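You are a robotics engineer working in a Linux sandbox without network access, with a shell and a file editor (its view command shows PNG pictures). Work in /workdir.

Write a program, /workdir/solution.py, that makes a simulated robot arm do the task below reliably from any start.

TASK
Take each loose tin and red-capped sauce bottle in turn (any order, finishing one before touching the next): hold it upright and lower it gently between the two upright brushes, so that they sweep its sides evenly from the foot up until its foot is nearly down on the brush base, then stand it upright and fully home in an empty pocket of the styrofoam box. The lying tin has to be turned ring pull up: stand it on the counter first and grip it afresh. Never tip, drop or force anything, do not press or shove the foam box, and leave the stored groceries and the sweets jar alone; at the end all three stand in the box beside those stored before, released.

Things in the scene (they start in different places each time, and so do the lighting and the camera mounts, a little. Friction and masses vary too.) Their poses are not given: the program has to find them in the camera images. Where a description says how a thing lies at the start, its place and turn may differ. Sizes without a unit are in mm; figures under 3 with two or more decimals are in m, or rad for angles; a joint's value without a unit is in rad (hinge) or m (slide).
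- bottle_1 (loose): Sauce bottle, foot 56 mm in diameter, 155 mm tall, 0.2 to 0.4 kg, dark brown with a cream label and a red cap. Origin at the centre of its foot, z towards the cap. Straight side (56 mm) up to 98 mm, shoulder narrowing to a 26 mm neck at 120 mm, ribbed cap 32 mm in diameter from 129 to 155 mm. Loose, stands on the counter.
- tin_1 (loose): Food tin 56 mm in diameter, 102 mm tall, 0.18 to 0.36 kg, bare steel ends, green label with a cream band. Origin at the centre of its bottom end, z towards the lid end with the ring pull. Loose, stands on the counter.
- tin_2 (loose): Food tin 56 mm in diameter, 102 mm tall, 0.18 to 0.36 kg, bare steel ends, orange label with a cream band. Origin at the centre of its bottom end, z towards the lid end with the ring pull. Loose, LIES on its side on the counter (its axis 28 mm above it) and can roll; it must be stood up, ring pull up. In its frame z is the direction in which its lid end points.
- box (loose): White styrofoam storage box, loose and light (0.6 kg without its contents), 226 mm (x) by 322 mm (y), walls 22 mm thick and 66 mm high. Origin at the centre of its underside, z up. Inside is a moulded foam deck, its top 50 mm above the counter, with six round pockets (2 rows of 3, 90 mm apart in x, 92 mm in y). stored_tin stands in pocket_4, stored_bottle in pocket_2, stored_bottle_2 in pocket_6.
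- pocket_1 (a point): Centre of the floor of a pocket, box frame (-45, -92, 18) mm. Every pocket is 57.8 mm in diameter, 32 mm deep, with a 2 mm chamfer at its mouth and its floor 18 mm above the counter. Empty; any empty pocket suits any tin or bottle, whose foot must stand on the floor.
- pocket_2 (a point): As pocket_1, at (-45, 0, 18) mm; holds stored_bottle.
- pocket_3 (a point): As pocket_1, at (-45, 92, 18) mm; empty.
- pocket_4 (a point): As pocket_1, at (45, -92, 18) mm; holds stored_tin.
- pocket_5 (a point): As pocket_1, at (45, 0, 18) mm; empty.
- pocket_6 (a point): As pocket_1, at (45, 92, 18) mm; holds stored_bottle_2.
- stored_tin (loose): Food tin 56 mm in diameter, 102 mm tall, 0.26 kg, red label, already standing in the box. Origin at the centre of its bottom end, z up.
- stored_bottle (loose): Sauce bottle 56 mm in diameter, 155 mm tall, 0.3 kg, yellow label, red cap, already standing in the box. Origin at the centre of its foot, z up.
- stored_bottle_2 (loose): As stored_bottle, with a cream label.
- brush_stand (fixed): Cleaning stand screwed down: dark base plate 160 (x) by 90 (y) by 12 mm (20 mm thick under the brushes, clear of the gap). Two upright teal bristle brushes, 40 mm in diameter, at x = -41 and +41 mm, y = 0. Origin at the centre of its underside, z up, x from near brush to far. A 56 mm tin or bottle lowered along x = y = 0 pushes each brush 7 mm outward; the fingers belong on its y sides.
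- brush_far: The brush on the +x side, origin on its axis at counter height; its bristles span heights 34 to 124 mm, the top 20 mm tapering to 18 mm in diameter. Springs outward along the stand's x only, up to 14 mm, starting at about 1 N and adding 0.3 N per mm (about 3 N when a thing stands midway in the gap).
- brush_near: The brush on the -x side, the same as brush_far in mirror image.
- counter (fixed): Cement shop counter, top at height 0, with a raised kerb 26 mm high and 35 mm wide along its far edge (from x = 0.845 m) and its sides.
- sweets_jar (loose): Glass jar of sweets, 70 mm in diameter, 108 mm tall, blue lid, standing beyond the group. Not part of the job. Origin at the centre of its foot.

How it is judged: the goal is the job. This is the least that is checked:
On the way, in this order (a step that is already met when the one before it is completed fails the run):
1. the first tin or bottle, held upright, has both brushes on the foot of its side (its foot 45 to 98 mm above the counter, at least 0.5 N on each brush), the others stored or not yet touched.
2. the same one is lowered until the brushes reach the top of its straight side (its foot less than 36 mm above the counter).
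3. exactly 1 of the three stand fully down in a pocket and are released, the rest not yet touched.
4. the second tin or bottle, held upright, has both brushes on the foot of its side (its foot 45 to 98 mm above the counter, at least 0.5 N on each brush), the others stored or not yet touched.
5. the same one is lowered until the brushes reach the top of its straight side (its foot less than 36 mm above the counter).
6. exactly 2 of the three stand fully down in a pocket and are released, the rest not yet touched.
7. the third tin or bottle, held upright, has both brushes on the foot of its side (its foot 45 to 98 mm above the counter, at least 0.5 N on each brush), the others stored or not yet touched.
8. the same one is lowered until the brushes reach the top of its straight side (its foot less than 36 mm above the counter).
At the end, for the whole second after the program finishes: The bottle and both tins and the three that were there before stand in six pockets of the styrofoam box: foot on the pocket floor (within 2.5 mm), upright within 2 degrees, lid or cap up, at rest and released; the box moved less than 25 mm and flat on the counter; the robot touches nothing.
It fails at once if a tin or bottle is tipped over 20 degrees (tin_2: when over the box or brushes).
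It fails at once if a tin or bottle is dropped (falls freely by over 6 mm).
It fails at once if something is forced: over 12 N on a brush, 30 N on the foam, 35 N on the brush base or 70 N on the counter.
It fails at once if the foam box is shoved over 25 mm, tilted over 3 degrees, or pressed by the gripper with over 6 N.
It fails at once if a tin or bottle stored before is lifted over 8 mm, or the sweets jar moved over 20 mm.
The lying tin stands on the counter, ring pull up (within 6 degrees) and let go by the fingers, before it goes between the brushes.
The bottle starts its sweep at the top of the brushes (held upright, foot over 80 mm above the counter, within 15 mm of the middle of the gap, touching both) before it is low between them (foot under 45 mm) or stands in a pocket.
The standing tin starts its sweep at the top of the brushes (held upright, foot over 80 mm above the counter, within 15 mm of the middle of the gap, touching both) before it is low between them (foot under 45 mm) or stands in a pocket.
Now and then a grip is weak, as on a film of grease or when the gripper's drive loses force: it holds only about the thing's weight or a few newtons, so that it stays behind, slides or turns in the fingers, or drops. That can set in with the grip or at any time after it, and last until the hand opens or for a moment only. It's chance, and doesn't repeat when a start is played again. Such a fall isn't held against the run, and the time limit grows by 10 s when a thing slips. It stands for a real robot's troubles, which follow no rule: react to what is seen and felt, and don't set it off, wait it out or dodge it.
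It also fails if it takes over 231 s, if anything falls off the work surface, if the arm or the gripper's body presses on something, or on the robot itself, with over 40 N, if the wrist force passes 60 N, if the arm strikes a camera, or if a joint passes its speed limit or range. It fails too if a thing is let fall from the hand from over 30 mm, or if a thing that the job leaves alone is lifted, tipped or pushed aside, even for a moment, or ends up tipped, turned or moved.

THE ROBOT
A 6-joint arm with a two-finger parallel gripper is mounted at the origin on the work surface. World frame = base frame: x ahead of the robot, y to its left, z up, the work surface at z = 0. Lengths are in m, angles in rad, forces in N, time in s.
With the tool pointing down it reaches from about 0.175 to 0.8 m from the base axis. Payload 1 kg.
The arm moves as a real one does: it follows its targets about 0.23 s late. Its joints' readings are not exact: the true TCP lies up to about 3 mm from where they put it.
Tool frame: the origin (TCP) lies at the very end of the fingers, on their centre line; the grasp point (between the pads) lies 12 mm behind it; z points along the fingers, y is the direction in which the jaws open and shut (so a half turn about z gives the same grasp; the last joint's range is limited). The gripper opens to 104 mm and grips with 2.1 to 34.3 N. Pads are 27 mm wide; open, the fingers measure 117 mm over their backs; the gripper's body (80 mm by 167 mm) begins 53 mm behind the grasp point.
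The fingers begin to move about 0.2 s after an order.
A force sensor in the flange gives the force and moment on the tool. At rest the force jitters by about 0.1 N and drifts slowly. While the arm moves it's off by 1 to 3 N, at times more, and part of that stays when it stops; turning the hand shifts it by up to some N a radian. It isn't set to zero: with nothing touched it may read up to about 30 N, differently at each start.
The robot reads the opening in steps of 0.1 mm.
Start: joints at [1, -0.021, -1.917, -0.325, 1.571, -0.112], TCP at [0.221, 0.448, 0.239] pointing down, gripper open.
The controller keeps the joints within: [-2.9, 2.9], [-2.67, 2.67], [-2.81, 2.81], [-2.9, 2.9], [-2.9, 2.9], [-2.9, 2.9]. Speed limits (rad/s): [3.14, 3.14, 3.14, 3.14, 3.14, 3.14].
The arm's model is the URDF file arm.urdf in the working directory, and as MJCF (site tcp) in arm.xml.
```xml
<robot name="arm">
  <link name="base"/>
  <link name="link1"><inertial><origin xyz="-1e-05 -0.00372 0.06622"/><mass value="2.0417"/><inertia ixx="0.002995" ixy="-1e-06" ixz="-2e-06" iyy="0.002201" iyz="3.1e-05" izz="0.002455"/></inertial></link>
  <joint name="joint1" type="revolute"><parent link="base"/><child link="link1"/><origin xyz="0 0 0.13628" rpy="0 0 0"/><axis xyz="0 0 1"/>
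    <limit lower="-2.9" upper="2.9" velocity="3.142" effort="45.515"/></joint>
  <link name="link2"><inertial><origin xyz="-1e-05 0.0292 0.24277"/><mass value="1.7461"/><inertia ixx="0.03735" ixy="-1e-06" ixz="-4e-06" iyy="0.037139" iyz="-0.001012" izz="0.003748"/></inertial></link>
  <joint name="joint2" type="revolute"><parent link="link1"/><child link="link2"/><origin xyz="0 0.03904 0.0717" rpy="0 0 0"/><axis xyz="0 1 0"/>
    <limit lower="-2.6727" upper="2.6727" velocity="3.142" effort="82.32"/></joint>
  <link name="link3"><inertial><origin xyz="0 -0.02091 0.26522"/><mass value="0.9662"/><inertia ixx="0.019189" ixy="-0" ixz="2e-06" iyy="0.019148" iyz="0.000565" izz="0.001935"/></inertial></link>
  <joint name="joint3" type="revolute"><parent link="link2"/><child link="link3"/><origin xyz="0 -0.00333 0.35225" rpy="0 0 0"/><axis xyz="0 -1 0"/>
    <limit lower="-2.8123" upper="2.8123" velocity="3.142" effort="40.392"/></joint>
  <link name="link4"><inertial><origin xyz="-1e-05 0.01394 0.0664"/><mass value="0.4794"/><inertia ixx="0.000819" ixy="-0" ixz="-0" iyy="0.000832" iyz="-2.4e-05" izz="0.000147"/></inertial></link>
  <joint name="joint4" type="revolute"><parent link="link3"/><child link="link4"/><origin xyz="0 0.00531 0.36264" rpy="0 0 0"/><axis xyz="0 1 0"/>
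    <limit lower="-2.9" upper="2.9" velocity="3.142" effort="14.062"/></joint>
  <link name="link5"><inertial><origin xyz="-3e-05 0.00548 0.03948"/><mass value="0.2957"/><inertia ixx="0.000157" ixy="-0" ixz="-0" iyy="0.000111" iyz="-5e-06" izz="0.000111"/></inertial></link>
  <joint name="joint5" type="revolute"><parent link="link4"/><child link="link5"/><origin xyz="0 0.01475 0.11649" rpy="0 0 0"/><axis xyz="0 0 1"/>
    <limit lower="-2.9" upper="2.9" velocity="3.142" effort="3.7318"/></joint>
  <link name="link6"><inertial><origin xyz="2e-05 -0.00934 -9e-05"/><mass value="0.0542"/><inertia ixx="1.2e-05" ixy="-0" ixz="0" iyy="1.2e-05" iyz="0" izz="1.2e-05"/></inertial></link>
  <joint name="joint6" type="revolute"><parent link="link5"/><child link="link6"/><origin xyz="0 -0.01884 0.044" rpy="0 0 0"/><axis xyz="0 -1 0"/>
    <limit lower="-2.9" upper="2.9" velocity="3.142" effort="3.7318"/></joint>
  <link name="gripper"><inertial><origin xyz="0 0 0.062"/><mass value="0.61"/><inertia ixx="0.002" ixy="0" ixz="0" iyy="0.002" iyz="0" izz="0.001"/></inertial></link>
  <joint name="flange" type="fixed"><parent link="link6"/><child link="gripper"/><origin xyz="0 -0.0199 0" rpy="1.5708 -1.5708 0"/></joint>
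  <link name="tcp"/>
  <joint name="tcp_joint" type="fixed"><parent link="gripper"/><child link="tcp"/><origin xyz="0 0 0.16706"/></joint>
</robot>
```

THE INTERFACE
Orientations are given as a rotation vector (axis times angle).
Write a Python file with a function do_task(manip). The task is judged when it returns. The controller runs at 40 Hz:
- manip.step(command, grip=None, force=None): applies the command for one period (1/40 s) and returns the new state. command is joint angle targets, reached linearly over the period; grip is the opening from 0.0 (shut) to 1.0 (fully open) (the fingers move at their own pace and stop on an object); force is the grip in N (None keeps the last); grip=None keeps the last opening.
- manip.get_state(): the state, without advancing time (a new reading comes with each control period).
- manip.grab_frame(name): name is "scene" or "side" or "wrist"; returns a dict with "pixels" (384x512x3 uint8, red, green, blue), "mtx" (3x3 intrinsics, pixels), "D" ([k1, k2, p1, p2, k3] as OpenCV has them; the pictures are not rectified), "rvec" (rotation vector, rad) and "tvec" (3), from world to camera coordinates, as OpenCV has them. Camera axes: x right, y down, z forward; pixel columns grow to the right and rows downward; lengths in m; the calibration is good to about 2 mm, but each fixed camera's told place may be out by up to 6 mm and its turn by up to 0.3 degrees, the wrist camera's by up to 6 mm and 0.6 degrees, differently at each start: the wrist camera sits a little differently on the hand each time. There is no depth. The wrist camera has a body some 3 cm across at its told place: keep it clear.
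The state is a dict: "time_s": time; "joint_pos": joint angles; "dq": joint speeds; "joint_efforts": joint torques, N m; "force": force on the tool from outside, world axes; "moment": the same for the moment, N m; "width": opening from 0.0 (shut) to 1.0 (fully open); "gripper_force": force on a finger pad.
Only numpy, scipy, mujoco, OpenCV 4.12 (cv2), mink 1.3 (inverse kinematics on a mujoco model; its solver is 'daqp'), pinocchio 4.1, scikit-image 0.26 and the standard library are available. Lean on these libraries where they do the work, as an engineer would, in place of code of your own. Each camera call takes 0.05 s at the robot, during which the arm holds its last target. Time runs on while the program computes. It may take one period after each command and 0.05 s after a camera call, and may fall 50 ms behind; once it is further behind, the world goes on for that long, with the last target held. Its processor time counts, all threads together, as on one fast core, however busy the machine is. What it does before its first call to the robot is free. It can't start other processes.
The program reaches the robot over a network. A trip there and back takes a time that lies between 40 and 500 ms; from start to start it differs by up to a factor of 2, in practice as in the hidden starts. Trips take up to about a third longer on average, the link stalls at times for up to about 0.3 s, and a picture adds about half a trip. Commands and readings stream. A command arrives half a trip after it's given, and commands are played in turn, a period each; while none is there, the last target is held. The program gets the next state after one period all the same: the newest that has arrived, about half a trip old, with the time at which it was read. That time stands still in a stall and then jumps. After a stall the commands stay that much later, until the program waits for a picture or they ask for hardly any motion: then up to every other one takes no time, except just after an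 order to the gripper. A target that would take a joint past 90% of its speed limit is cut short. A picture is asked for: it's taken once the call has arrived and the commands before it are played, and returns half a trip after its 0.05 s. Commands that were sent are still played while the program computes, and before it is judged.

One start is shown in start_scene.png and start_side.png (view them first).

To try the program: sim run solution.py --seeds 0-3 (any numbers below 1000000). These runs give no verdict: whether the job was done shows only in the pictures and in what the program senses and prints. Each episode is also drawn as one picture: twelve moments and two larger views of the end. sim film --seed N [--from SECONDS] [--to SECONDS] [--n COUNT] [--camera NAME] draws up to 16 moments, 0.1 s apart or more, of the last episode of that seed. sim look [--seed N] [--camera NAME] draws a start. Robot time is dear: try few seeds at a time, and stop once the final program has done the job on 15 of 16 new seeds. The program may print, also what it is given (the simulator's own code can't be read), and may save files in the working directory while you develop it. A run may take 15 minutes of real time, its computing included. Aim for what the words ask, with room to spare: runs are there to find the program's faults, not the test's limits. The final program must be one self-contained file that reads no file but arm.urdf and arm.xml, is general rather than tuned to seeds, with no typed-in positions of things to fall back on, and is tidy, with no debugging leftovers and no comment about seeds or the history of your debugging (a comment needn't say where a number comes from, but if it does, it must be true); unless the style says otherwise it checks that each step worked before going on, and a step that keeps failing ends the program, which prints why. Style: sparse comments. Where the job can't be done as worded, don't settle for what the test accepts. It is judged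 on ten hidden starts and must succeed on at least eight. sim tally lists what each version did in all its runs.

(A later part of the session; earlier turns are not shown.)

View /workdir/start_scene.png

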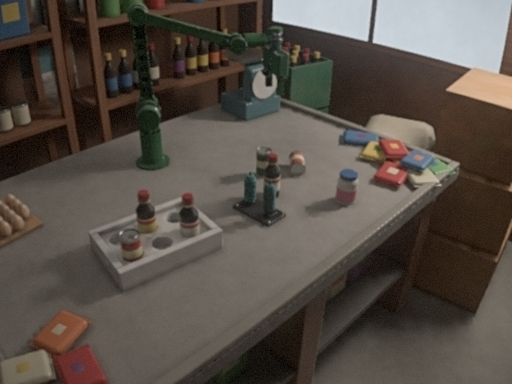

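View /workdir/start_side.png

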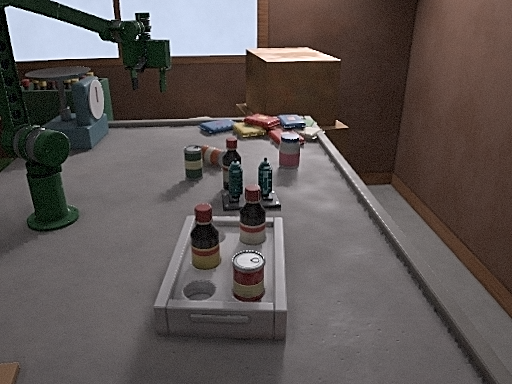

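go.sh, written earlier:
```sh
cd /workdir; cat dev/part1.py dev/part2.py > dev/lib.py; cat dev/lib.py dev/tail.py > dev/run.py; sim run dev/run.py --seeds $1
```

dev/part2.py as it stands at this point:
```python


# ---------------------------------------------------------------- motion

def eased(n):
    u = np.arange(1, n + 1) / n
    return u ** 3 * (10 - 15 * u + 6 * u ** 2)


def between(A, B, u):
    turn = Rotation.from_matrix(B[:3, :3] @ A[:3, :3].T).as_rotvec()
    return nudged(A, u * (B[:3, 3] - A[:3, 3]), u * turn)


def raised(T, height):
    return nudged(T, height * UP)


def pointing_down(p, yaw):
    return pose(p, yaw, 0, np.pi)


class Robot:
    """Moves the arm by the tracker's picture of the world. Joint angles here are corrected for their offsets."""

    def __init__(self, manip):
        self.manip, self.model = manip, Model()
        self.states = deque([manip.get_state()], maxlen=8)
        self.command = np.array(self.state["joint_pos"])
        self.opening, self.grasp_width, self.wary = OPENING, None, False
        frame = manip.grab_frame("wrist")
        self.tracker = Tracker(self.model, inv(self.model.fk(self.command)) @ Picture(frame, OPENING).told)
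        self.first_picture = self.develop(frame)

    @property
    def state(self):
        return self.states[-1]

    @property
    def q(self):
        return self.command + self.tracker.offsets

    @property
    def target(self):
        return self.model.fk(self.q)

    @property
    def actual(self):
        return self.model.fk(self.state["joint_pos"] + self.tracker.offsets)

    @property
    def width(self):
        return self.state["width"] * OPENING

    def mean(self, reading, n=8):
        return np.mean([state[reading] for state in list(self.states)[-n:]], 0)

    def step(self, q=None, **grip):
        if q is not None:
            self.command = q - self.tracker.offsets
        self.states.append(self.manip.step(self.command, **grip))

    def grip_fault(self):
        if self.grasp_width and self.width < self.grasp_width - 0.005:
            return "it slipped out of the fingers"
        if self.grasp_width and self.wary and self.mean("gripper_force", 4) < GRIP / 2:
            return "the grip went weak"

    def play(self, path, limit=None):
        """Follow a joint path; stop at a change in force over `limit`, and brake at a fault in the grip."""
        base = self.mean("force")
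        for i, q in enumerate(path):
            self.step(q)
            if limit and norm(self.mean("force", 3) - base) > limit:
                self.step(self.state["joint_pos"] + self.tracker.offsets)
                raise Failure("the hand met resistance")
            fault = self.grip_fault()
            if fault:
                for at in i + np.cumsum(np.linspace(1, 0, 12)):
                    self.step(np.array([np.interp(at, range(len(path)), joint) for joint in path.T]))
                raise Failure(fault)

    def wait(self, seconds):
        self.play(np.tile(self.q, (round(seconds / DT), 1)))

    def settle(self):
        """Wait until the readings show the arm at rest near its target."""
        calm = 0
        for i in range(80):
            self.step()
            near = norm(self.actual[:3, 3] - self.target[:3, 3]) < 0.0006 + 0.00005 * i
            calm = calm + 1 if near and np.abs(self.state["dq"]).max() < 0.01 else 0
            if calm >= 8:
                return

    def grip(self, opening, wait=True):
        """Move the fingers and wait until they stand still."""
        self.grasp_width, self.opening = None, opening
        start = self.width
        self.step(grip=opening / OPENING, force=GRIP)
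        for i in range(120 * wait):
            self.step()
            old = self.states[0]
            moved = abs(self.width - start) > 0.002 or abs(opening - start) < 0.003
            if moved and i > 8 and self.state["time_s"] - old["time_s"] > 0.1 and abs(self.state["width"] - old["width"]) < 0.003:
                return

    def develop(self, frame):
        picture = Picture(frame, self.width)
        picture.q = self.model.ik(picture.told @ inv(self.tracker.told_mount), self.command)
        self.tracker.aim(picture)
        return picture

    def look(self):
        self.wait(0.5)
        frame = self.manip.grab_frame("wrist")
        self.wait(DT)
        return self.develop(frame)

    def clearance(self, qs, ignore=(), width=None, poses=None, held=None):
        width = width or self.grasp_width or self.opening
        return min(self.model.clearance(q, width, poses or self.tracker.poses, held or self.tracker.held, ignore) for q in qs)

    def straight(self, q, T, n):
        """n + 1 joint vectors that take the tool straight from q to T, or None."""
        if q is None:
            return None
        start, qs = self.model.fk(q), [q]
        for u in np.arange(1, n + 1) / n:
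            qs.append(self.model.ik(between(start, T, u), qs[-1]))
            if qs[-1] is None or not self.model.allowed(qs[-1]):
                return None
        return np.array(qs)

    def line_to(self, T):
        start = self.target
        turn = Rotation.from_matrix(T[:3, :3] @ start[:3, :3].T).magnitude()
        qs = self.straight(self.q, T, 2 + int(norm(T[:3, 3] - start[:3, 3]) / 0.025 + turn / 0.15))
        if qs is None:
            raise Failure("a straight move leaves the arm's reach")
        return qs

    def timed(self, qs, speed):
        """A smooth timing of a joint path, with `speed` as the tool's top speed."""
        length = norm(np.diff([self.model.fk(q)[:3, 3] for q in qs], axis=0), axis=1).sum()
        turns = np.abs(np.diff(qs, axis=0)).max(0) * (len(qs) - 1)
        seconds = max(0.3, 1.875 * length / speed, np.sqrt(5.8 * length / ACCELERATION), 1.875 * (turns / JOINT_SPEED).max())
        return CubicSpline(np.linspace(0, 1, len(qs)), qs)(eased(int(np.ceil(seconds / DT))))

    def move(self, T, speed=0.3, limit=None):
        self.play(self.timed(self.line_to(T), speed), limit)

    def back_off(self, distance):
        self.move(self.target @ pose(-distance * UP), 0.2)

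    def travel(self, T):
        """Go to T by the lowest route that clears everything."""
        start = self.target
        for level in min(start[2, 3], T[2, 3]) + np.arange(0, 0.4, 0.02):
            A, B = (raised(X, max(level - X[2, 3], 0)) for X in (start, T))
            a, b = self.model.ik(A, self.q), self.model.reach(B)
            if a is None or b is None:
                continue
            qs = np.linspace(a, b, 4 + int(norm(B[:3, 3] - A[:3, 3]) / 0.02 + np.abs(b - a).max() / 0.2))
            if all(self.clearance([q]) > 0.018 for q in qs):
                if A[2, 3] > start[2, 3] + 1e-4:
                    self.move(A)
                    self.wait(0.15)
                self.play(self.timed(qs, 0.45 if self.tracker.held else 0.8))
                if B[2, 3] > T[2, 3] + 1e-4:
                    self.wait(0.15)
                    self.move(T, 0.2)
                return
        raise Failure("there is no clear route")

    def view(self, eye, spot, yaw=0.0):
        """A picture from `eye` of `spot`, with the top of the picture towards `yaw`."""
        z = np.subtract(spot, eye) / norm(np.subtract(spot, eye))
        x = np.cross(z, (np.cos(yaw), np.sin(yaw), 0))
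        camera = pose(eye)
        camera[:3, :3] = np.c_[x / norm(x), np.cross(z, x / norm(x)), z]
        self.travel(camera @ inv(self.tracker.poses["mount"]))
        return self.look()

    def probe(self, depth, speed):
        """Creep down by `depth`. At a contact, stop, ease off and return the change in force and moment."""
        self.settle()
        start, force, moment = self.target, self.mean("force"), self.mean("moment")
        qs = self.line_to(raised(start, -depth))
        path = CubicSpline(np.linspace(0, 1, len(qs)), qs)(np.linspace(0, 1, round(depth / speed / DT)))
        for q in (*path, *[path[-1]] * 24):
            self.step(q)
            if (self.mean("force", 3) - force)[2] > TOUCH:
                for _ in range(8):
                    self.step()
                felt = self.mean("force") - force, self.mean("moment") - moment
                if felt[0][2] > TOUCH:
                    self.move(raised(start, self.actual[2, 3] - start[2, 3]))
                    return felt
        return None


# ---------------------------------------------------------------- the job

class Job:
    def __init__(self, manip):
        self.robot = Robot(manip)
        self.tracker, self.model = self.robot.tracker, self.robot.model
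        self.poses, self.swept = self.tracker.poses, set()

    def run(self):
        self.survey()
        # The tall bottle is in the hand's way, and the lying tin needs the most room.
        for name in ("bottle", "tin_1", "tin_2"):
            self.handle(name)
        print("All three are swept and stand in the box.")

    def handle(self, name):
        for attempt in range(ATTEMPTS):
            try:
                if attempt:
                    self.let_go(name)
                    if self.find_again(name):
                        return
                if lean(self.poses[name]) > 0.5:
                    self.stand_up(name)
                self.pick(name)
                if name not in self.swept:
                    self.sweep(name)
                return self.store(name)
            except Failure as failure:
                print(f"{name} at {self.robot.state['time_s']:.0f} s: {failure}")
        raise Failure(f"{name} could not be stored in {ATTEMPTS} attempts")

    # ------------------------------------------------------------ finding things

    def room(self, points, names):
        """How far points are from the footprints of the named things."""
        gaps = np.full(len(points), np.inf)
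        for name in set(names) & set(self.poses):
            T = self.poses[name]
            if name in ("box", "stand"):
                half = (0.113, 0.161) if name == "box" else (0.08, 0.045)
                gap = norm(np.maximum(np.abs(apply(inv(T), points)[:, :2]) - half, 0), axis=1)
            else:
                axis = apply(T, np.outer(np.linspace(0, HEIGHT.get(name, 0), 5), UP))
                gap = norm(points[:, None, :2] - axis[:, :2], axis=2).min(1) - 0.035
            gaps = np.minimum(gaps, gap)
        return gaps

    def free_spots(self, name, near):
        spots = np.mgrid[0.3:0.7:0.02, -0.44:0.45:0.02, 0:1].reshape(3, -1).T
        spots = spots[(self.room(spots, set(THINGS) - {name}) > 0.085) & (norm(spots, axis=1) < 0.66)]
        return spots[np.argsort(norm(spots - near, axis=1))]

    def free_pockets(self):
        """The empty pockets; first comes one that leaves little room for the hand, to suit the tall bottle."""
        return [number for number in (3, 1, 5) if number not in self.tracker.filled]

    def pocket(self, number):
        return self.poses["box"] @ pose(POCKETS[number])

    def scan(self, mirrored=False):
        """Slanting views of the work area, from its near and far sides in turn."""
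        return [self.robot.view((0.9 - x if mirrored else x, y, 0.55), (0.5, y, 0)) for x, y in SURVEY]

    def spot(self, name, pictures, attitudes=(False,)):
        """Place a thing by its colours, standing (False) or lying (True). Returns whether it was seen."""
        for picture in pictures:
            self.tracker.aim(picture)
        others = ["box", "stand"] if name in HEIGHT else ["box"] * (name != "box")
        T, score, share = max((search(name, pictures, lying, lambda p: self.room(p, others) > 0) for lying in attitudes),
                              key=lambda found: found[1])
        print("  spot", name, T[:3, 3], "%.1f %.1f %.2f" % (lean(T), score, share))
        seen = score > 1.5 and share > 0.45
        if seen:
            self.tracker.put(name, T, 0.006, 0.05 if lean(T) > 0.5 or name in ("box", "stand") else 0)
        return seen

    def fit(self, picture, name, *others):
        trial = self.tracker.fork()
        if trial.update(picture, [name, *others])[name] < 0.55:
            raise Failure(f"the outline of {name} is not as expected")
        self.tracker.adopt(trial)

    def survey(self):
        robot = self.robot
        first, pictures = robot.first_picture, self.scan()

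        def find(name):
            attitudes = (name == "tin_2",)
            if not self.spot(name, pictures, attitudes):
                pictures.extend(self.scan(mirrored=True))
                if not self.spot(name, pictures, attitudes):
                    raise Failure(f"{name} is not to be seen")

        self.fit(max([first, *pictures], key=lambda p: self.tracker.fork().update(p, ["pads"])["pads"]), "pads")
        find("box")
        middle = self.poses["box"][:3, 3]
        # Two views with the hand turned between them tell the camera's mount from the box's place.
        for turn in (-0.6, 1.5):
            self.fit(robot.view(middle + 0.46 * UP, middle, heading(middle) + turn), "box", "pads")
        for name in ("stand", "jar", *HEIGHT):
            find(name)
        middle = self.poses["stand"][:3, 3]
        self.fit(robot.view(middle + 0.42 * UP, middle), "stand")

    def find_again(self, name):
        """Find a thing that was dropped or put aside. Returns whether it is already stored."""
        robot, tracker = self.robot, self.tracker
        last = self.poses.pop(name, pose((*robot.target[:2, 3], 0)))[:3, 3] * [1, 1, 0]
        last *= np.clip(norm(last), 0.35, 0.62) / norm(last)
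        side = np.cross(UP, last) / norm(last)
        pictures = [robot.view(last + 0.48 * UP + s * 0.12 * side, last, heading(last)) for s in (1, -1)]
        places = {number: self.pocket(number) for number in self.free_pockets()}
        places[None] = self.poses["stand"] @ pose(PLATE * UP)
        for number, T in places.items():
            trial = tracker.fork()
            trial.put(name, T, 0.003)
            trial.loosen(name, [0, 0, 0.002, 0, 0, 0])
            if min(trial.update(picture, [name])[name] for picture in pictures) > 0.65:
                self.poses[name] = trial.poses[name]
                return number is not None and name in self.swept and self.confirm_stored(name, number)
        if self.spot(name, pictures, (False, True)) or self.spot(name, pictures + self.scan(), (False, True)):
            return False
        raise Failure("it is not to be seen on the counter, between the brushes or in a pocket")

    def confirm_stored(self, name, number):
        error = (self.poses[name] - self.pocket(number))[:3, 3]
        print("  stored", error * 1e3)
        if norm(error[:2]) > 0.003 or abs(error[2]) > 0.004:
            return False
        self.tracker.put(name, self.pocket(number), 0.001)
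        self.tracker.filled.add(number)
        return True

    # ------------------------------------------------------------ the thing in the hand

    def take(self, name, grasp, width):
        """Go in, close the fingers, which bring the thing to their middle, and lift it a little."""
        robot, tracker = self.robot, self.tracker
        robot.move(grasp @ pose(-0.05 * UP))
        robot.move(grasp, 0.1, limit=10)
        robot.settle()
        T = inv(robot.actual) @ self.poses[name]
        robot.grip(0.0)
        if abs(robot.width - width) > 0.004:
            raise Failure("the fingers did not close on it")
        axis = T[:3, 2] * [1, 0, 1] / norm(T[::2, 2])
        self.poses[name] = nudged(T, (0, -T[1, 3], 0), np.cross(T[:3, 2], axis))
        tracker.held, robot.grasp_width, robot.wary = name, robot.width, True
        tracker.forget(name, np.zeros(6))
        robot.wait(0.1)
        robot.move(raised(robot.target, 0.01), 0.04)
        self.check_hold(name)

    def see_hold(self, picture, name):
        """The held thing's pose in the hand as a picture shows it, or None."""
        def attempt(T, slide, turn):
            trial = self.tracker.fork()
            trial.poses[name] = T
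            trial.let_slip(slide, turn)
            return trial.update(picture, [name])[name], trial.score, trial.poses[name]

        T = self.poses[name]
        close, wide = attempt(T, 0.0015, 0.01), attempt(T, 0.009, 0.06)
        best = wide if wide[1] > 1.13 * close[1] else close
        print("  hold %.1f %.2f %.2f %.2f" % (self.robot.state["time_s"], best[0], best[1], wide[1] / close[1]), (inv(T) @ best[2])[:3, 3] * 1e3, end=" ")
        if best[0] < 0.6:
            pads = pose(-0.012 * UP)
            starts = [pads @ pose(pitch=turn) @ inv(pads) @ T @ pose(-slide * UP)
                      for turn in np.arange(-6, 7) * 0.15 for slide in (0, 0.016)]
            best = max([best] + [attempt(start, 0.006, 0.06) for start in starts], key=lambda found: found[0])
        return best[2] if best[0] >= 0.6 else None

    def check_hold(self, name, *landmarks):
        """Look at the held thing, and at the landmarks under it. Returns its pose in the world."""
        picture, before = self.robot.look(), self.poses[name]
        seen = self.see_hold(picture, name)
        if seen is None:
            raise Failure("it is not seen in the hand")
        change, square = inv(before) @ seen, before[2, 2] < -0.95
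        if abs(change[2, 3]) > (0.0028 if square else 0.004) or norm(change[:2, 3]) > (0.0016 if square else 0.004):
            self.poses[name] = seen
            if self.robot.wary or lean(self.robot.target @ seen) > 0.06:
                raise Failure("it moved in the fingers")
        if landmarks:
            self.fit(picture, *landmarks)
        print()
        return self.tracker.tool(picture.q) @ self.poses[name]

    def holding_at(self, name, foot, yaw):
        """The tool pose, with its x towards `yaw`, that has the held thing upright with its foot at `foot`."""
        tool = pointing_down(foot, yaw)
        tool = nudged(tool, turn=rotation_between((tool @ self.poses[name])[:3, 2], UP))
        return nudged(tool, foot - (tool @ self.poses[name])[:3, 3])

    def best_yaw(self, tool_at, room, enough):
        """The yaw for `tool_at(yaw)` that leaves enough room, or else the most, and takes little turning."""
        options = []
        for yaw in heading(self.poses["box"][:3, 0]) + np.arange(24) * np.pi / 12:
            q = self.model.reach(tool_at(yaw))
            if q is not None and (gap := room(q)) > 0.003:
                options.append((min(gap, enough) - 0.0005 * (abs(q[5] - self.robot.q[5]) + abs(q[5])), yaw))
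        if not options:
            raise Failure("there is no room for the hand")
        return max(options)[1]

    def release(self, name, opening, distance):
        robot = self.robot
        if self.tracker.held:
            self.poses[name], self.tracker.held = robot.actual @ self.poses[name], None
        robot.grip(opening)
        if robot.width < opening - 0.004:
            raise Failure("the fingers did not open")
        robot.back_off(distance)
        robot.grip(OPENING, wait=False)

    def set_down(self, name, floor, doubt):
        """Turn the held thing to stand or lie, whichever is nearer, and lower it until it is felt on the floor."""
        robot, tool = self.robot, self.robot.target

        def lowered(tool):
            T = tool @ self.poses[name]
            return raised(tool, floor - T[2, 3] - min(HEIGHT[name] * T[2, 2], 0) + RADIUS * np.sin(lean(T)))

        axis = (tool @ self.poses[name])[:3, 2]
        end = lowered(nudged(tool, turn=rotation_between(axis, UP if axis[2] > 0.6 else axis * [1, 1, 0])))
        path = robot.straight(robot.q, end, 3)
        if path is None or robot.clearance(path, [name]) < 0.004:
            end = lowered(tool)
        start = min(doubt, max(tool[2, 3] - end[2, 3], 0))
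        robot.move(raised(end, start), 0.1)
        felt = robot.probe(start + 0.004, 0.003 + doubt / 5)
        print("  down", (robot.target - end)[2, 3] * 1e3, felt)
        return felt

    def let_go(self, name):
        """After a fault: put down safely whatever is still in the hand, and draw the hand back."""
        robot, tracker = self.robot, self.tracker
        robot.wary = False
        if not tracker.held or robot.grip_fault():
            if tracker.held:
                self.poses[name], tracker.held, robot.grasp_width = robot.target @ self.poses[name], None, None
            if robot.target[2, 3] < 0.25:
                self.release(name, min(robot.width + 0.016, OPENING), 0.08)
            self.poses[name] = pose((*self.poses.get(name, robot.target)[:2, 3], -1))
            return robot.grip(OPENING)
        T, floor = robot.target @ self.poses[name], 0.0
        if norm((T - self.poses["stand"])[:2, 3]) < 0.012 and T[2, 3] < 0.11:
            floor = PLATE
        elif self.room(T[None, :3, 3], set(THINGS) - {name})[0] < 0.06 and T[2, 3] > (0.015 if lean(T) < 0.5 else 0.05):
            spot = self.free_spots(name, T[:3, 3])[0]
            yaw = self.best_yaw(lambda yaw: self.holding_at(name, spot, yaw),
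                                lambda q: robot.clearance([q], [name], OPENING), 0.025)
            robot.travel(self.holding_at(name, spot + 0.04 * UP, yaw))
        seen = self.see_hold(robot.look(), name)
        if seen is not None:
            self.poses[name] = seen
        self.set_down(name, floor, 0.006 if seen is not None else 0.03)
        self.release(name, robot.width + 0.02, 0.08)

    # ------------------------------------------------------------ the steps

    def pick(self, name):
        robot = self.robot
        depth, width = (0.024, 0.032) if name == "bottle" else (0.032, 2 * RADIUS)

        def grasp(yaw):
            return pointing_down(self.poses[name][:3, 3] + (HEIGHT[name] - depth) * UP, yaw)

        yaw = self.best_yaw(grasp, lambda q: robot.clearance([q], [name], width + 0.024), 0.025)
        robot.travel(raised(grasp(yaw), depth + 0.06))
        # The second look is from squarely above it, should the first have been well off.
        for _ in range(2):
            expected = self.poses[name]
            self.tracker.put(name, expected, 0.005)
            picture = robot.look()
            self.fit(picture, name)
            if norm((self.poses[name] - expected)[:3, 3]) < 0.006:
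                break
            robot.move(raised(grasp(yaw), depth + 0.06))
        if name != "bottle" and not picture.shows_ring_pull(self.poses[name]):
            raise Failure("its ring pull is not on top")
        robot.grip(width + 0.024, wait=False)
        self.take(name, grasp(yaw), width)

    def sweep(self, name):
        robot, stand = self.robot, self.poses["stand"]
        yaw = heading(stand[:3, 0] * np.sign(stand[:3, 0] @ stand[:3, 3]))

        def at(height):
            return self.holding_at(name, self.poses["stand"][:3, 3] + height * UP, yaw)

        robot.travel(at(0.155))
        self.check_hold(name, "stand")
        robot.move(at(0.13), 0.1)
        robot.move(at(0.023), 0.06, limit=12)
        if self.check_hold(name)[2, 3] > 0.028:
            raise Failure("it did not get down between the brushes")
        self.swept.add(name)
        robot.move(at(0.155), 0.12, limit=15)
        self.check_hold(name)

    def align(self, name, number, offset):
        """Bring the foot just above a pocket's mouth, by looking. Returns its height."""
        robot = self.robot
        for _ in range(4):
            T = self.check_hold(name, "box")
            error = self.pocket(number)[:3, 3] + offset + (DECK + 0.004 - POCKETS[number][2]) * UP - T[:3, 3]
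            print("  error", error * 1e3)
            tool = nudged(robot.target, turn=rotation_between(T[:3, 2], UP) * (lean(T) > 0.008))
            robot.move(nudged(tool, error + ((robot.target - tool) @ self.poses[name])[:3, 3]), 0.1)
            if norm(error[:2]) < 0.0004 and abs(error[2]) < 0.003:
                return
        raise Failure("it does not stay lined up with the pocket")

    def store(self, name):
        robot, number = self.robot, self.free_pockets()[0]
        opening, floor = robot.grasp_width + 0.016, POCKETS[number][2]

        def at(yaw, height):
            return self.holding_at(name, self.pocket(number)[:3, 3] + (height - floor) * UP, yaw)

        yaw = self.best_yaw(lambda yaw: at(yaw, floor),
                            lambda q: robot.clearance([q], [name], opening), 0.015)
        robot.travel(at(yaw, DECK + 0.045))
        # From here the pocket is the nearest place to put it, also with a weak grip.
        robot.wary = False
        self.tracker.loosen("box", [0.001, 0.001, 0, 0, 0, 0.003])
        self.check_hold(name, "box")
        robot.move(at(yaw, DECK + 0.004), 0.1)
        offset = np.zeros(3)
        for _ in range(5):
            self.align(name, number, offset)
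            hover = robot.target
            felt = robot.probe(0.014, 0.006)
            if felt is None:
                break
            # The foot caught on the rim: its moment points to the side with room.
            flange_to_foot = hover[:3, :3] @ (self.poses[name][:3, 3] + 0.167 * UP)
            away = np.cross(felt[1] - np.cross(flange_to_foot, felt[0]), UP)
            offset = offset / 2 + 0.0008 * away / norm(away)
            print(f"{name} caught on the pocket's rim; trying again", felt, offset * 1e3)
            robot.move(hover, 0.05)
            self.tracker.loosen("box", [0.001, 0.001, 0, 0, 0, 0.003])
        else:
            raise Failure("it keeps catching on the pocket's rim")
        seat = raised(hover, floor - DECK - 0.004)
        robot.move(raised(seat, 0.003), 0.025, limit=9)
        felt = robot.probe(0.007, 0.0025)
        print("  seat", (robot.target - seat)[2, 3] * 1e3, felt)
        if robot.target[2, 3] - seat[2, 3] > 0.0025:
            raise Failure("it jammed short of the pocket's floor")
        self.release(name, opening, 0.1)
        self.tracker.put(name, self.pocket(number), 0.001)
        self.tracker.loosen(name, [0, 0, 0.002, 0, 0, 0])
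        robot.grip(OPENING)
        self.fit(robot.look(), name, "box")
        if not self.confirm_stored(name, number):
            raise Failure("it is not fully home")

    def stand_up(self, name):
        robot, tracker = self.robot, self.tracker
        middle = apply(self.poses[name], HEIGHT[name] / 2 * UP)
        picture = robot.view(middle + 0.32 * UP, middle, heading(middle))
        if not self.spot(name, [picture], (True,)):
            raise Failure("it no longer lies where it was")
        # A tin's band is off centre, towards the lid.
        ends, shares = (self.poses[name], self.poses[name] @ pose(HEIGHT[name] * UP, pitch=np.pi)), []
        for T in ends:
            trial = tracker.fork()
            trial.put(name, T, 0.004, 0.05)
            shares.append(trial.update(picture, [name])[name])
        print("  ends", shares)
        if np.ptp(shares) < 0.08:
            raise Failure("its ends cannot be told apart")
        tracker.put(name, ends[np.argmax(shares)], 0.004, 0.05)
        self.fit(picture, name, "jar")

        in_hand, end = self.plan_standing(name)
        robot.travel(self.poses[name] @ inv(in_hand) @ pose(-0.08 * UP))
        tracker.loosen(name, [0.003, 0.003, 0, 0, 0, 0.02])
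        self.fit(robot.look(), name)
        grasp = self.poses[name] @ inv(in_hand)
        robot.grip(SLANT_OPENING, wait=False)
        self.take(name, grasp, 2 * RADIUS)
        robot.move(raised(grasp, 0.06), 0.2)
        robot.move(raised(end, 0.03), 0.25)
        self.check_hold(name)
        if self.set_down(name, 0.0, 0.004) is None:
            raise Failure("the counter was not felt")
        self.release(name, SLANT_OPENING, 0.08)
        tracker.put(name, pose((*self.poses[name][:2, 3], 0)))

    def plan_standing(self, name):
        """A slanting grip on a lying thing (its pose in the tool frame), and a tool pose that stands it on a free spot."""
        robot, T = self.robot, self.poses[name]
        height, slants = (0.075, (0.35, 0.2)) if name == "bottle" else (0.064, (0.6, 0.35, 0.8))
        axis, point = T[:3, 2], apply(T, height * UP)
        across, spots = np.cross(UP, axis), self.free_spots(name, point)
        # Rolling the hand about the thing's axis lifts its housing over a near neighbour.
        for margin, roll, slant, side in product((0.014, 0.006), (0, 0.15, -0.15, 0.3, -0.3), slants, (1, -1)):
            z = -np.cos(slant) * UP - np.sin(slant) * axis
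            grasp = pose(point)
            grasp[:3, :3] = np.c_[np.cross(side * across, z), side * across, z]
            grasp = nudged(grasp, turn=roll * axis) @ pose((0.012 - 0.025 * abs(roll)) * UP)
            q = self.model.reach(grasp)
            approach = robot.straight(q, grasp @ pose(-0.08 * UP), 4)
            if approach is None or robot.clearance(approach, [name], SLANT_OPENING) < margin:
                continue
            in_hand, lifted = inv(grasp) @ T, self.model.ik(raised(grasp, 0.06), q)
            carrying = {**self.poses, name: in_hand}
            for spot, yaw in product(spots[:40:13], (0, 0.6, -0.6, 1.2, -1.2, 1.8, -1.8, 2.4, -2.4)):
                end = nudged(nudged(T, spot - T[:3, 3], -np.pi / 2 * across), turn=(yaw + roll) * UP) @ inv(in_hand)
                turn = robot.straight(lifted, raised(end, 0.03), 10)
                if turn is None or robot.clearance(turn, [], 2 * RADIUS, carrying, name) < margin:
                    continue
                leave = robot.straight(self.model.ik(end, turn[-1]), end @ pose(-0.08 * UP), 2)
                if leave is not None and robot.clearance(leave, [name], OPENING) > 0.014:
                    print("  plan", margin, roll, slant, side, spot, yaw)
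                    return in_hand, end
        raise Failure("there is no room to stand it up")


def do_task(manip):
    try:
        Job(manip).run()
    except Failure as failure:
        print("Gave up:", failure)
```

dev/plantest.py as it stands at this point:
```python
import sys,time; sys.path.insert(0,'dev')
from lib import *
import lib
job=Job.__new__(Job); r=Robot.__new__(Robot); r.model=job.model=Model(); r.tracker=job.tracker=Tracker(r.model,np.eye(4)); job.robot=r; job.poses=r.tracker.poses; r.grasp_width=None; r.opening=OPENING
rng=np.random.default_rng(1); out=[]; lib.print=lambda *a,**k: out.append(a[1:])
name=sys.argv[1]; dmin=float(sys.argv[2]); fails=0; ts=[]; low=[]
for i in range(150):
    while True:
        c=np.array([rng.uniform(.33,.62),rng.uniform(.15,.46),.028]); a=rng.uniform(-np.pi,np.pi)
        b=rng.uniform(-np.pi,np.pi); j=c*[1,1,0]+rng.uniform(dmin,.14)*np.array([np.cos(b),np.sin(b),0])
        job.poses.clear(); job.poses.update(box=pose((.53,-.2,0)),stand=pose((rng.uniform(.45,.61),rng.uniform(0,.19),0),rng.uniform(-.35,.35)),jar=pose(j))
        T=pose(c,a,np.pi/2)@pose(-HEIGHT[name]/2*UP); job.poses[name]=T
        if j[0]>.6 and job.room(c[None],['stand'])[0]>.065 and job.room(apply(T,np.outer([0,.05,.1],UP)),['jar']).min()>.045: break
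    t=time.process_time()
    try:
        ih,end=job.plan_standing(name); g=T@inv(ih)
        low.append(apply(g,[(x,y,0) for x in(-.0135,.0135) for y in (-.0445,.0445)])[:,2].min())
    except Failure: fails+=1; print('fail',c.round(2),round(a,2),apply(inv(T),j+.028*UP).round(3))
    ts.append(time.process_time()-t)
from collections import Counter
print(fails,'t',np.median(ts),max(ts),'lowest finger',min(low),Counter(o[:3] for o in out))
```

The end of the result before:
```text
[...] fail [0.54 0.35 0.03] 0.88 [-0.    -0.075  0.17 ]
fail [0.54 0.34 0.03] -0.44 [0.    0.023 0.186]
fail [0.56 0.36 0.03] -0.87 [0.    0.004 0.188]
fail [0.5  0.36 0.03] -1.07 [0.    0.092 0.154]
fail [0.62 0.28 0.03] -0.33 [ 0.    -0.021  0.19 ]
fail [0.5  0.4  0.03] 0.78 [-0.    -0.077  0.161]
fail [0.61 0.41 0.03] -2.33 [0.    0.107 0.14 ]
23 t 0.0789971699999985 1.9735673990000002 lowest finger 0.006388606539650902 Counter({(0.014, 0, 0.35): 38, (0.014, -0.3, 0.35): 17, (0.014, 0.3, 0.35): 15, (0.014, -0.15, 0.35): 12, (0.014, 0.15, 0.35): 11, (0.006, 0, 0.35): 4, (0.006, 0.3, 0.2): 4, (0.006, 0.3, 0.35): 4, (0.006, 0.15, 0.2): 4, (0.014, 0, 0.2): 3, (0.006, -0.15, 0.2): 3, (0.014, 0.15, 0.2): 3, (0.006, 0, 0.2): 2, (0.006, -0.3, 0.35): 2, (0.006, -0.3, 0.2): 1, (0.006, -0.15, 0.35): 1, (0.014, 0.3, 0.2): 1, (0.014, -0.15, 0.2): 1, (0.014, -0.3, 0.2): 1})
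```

```bash
cd /workdir; python - <<'E'
s=open('dev/part2.py').read()
def rep(a,b):
    global s
    assert a in s,a; s=s.replace(a,b)
rep("def free_spots(self, name, near):","def free_spots(self, name, near, room=0.085):")
rep("set(THINGS) - {name}) > 0.085)","set(THINGS) - {name}) > room)")
rep('''                if lean(self.poses[name]) > 0.5:
                    self.stand_up(name)
''','''                for _ in range(2):
                    if lean(self.poses[name]) > 0.5:
                        self.stand_up(name)
''')
rep('''    def stand_up(self, name):
''','''    def stand_up(self, name):
        """Stand a lying thing on the counter or, if it is hemmed in, lay it in the open."""
''')
rep('''        in_hand, end = self.plan_standing(name)
''','''        plan = self.plan_turn(name, upright=True) or self.plan_turn(name, upright=False)
        if not plan:
            raise Failure("there is no room to pick it up")
        in_hand, end = plan
''')
rep('''        tracker.put(name, pose((*self.poses[name][:2, 3], 0)))
''','''        T = self.poses[name]
        tracker.put(name, T if lean(T) > 0.5 else pose((*T[:2, 3], 0)))
''')
a=s.index("    def plan_standing"); b=s.index("def do_task")
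s=s[:a]+'''    def plan_turn(self, name, upright):
        """A slanting grip on a lying thing (its pose in the tool frame), and a tool pose that puts it on a free spot."""
        robot, T = self.robot, self.poses[name]
        slants = (-0.35, -0.6, 0.0) if not upright else (0.35, 0.2) if name == "bottle" else (0.6, 0.35, 0.8)
        height = 0.04 if not upright else 0.075 if name == "bottle" else 0.064
        axis, point = T[:3, 2], apply(T, height * UP)
        across, spots = np.cross(UP, axis), self.free_spots(name, point, 0.085 if upright else 0.15)
        rest = nudged(T, -T[:3, 3], -np.pi / 2 * across) if upright else nudged(T, RADIUS * UP - point)
        # Rolling the hand about the thing's axis lifts its housing over a near neighbour.
        for margin, roll, slant, side in product((0.014, 0.007), (0, 0.15, -0.15, 0.3, -0.3), slants, (1, -1)):
            z = -np.cos(slant) * UP - np.sin(slant) * axis
            grasp = pose(point)
            grasp[:3, :3] = np.c_[np.cross(side * across, z), side * across, z]
            grasp = nudged(grasp, turn=roll * axis) @ pose((0.012 - 0.025 * abs(roll)) * UP)
            q = self.model.reach(grasp)
            approach = robot.straight(q, grasp @ pose(-0.08 * UP), 4)
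            if approach is None or robot.clearance(approach, [name], SLANT_OPENING) < margin:
                continue
            in_hand, lift = inv(grasp) @ T, robot.straight(q, raised(grasp, 0.06), 3)
            if lift is None or robot.clearance(lift, [name], 2 * RADIUS) < margin:
                continue
            carrying = {**self.poses, name: in_hand}
            for spot, yaw in product(spots[:40:13], (0, 0.6, -0.6, 1.2, -1.2, 1.8, -1.8, 2.4, -2.4)):
                end = pose(spot, yaw) @ rest @ inv(in_hand)
                turn = robot.straight(lift[-1], raised(end, 0.03), 10)
                if turn is None or robot.clearance(turn, [], 2 * RADIUS, carrying, name) < margin:
                    continue
                leave = robot.straight(self.model.ik(end, turn[-1]), end @ pose(-0.08 * UP), 2)
                if leave is not None and robot.clearance(leave, [name], OPENING) > 0.014:
                    print("  plan", margin, roll, slant, side, spot, yaw)
                    return in_hand, end
        return None


'''+s[b:]
open('dev/part2.py','w').write(s)
s=open('dev/plantest.py').read()
rep("ih,end=job.plan_standing(name);","ih,end=job.plan_turn(name,True) or job.plan_turn(name,False);")
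rep("except Failure","except TypeError")
open('dev/plantest.py','w').write(s)
E
cat dev/part1.py dev/part2.py > dev/lib.py; python dev/plantest.py tin_2 .095 | cut -c1-200;  python dev/plantest.py bottle .11 | tail -1| cut -c1-100; bash dev/go.sh 4-5
```

```text
fail [0.55 0.28 0.03] -1.26 [-0.     0.095  0.045]
1 t 0.049014845000000085 0.2510108999999989 lowest finger 0.0026024267001163934 Counter({(0.014, 0, 0.6): 56, (0.014, 0, -0.35): 28, (0.014, -0.3, 0.35): 9, (0.014, 0, 0.35): 7, (0.014, 0.3, 0.6): 6, 
13 t 0.07609351500000017 9.285951517 lowest finger 0.006388606539650902 Counter({(0.014, 0, 0.35): 3
seed 4: ran (127.6 s, 0.68 s of it while the program computed)
  peaks (forces smoothed over 0.04 s; joint_speed as a share of its limit): {'wrist_N': 9.29, 'joint_speed': 0.68}
  printed:
      spot box [ 0.49 -0.15  0.  ] 0.0 74.1 0.94
      spot stand [0.61 0.09 0.  ] 0.0 69.7 0.89
      spot jar [0.65 0.34 0.  ] 0.0 37.9 0.92
      spot bottle [0.56 0.2  0.  ] 0.0 48.8 0.94
      spot tin_1 [0.44 0.26 0.  ] 0.0 5.1 0.56
      spot tin_2 [0.56 0.28 0.03] 1.6 49.3 0.88
      hold 19.9 0.92 3.61 1.00 [0.44 0.02 0.4 ] 
      hold 22.1 0.86 3.47 1.00 [0.34 0.01 0.  ] 
      hold 26.6 0.86 3.47 0.99 [ 0.36 -0.02  0.29] 
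      hold 29.4 0.85 3.47 1.00 [ 0.33 -0.    0.  ] 
      hold 31.5 0.78 2.80 1.04 [0.49 0.02 0.58] 
      hold 33.0 0.84 3.18 1.00 [0.54 0.   0.5 ] 
      error [-0.08  0.03 -0.09]
      seat -0.2574144644574561 (array([-1.46,  0.44,  5.34]), array([ 0.05,  0.31, -0.  ]))
      stored [ 0.23 -0.05  0.12]
      ring 0.08982035928143713
      hold 50.3 0.94 3.79 1.00 [ 0.7   0.16 -0.11] 
      hold 52.6 0.94 3.82 1.00 [ 0.69  0.17 -0.07] 
      hold 57.1 0.93 3.68 1.00 [ 0.81  0.25 -0.06] 
      hold 59.9 0.94 3.82 1.00 [ 0.7   0.16 -0.17] 
      hold 63.9 0.89 3.47 1.00 [ 0.9   0.26 -0.19] 
      hold 65.4 0.94 3.69 1.00 [ 0.87  0.22 -0.33] 
      error [-0.18 -0.02 -0.01]
      seat -0.24918475664584272 (array([-1.07,  0.52,  5.56]), array([ 0.1 ,  0.33, -0.01]))
      stored [ 0.81 -0.62 -0.42]
      spot tin_2 [0.56 0.28 0.03] 1.6 17.6 0.92
      ends [0.9848484848484849, 0.6060606060606061]
      plan 0.014 -0.3 0.6 1 [0.52 0.34 0.  ] 0
      hold 86.4 0.94 3.24 1.00 [-0.03  0.04 -0.12] 
      hold 89.5 0.85 2.48 1.00 [ 0.2  -0.13 -0.24] 
      down -0.07873257773340775 (array([-1.03, -1.2 ,  5.77]), array([0.6 , 0.16, 0.14]))
      ring 0.09403415391439343
      hold 100.3 0.96 2.60 0.99 [ 0.42 -0.24 -0.72] 
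      hold 102.7 0.91 2.90 1.00 [ 0.76 -0.39 -0.26] 
      hold 107.2 0.92 3.40 1.00 [ 0.46 -0.27 -0.08] 
      hold 110.0 0.91 2.90 1.00 [ 0.72 -0.39 -0.23] 
      hold 113.5 0.88 2.33 1.00 [ 0.73 -0.34 -0.26] 
      hold 115.0 0.93 2.47 1.00 [ 0.62 -0.33 -0.43] 
      error [0.03 0.04 0.29]
      seat -0.6869114593184289 (array([-3.05,  1.26,  6.8 ]), array([ 0.12,  0.66, -0.03]))
      stored [ 0.19 -0.48 -1.29]
    All three are swept and stand in the box.
    LOG 6
seed 5: ran (43.35 s, 0.41 s of it while the program computed)
  peaks (forces smoothed over 0.04 s; joint_speed as a share of its limit): {'wrist_N': 1.56, 'joint_speed': 0.67}
  printed:
      spot box [ 0.5  -0.25  0.  ] 0.0 54.9 0.91
      spot stand [0.5  0.18 0.  ] 0.0 65.6 0.87
      spot jar [0.67 0.33 0.  ] 0.0 29.9 0.76
      spot bottle [0.62 0.49 0.  ] 0.0 10.6 0.61
      spot tin_1 [0.65 0.17 0.  ] 0.0 19.1 0.82
      spot tin_2 [0.49 0.32 0.03] 1.6 37.0 0.85
    bottle at 17 s: the outline of bottle is not as expected
      spot bottle [0.6  0.19 0.03] 1.6 12.1 0.62
      spot bottle [0.73 0.64 0.03] 1.6 2.7 0.72
      ends [0.4375, 0.0]
    bottle at 24 s: the outline of bottle is not as expected
      spot bottle [0.59 0.19 0.03] 1.6 12.3 0.64
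      spot bottle [0.74 0.63 0.03] 1.6 2.5 0.77
      ends [0.4666666666666667, 0.0]
    bottle at 30 s: the outline of bottle is not as expected
      spot bottle [0.59 0.19 0.03] 1.6 12.4 0.63
      spot bottle [0.77 0.61 0.03] 1.6 2.8 0.69
      ends [0.5333333333333333, 0.0]
    bottle at 36 s: the outline of bottle is not as expected
      spot bottle [0.6  0.18 0.03] 1.6 11.7 0.61
      spot bottle [0.74 0.63 0.03] 1.6 2.5 0.77
      ends [0.3333333333333333, 0.0]
    bottle at 42 s: the outline of bottle is not as expected
    Gave up: bottle could not be stored in 5 attempts
    LOG 5
seed 4 drawn, picture: /workdir/pics/film_23_4.png
seed 5 drawn, picture: /workdir/pics/film_23_5.png
2 run
```

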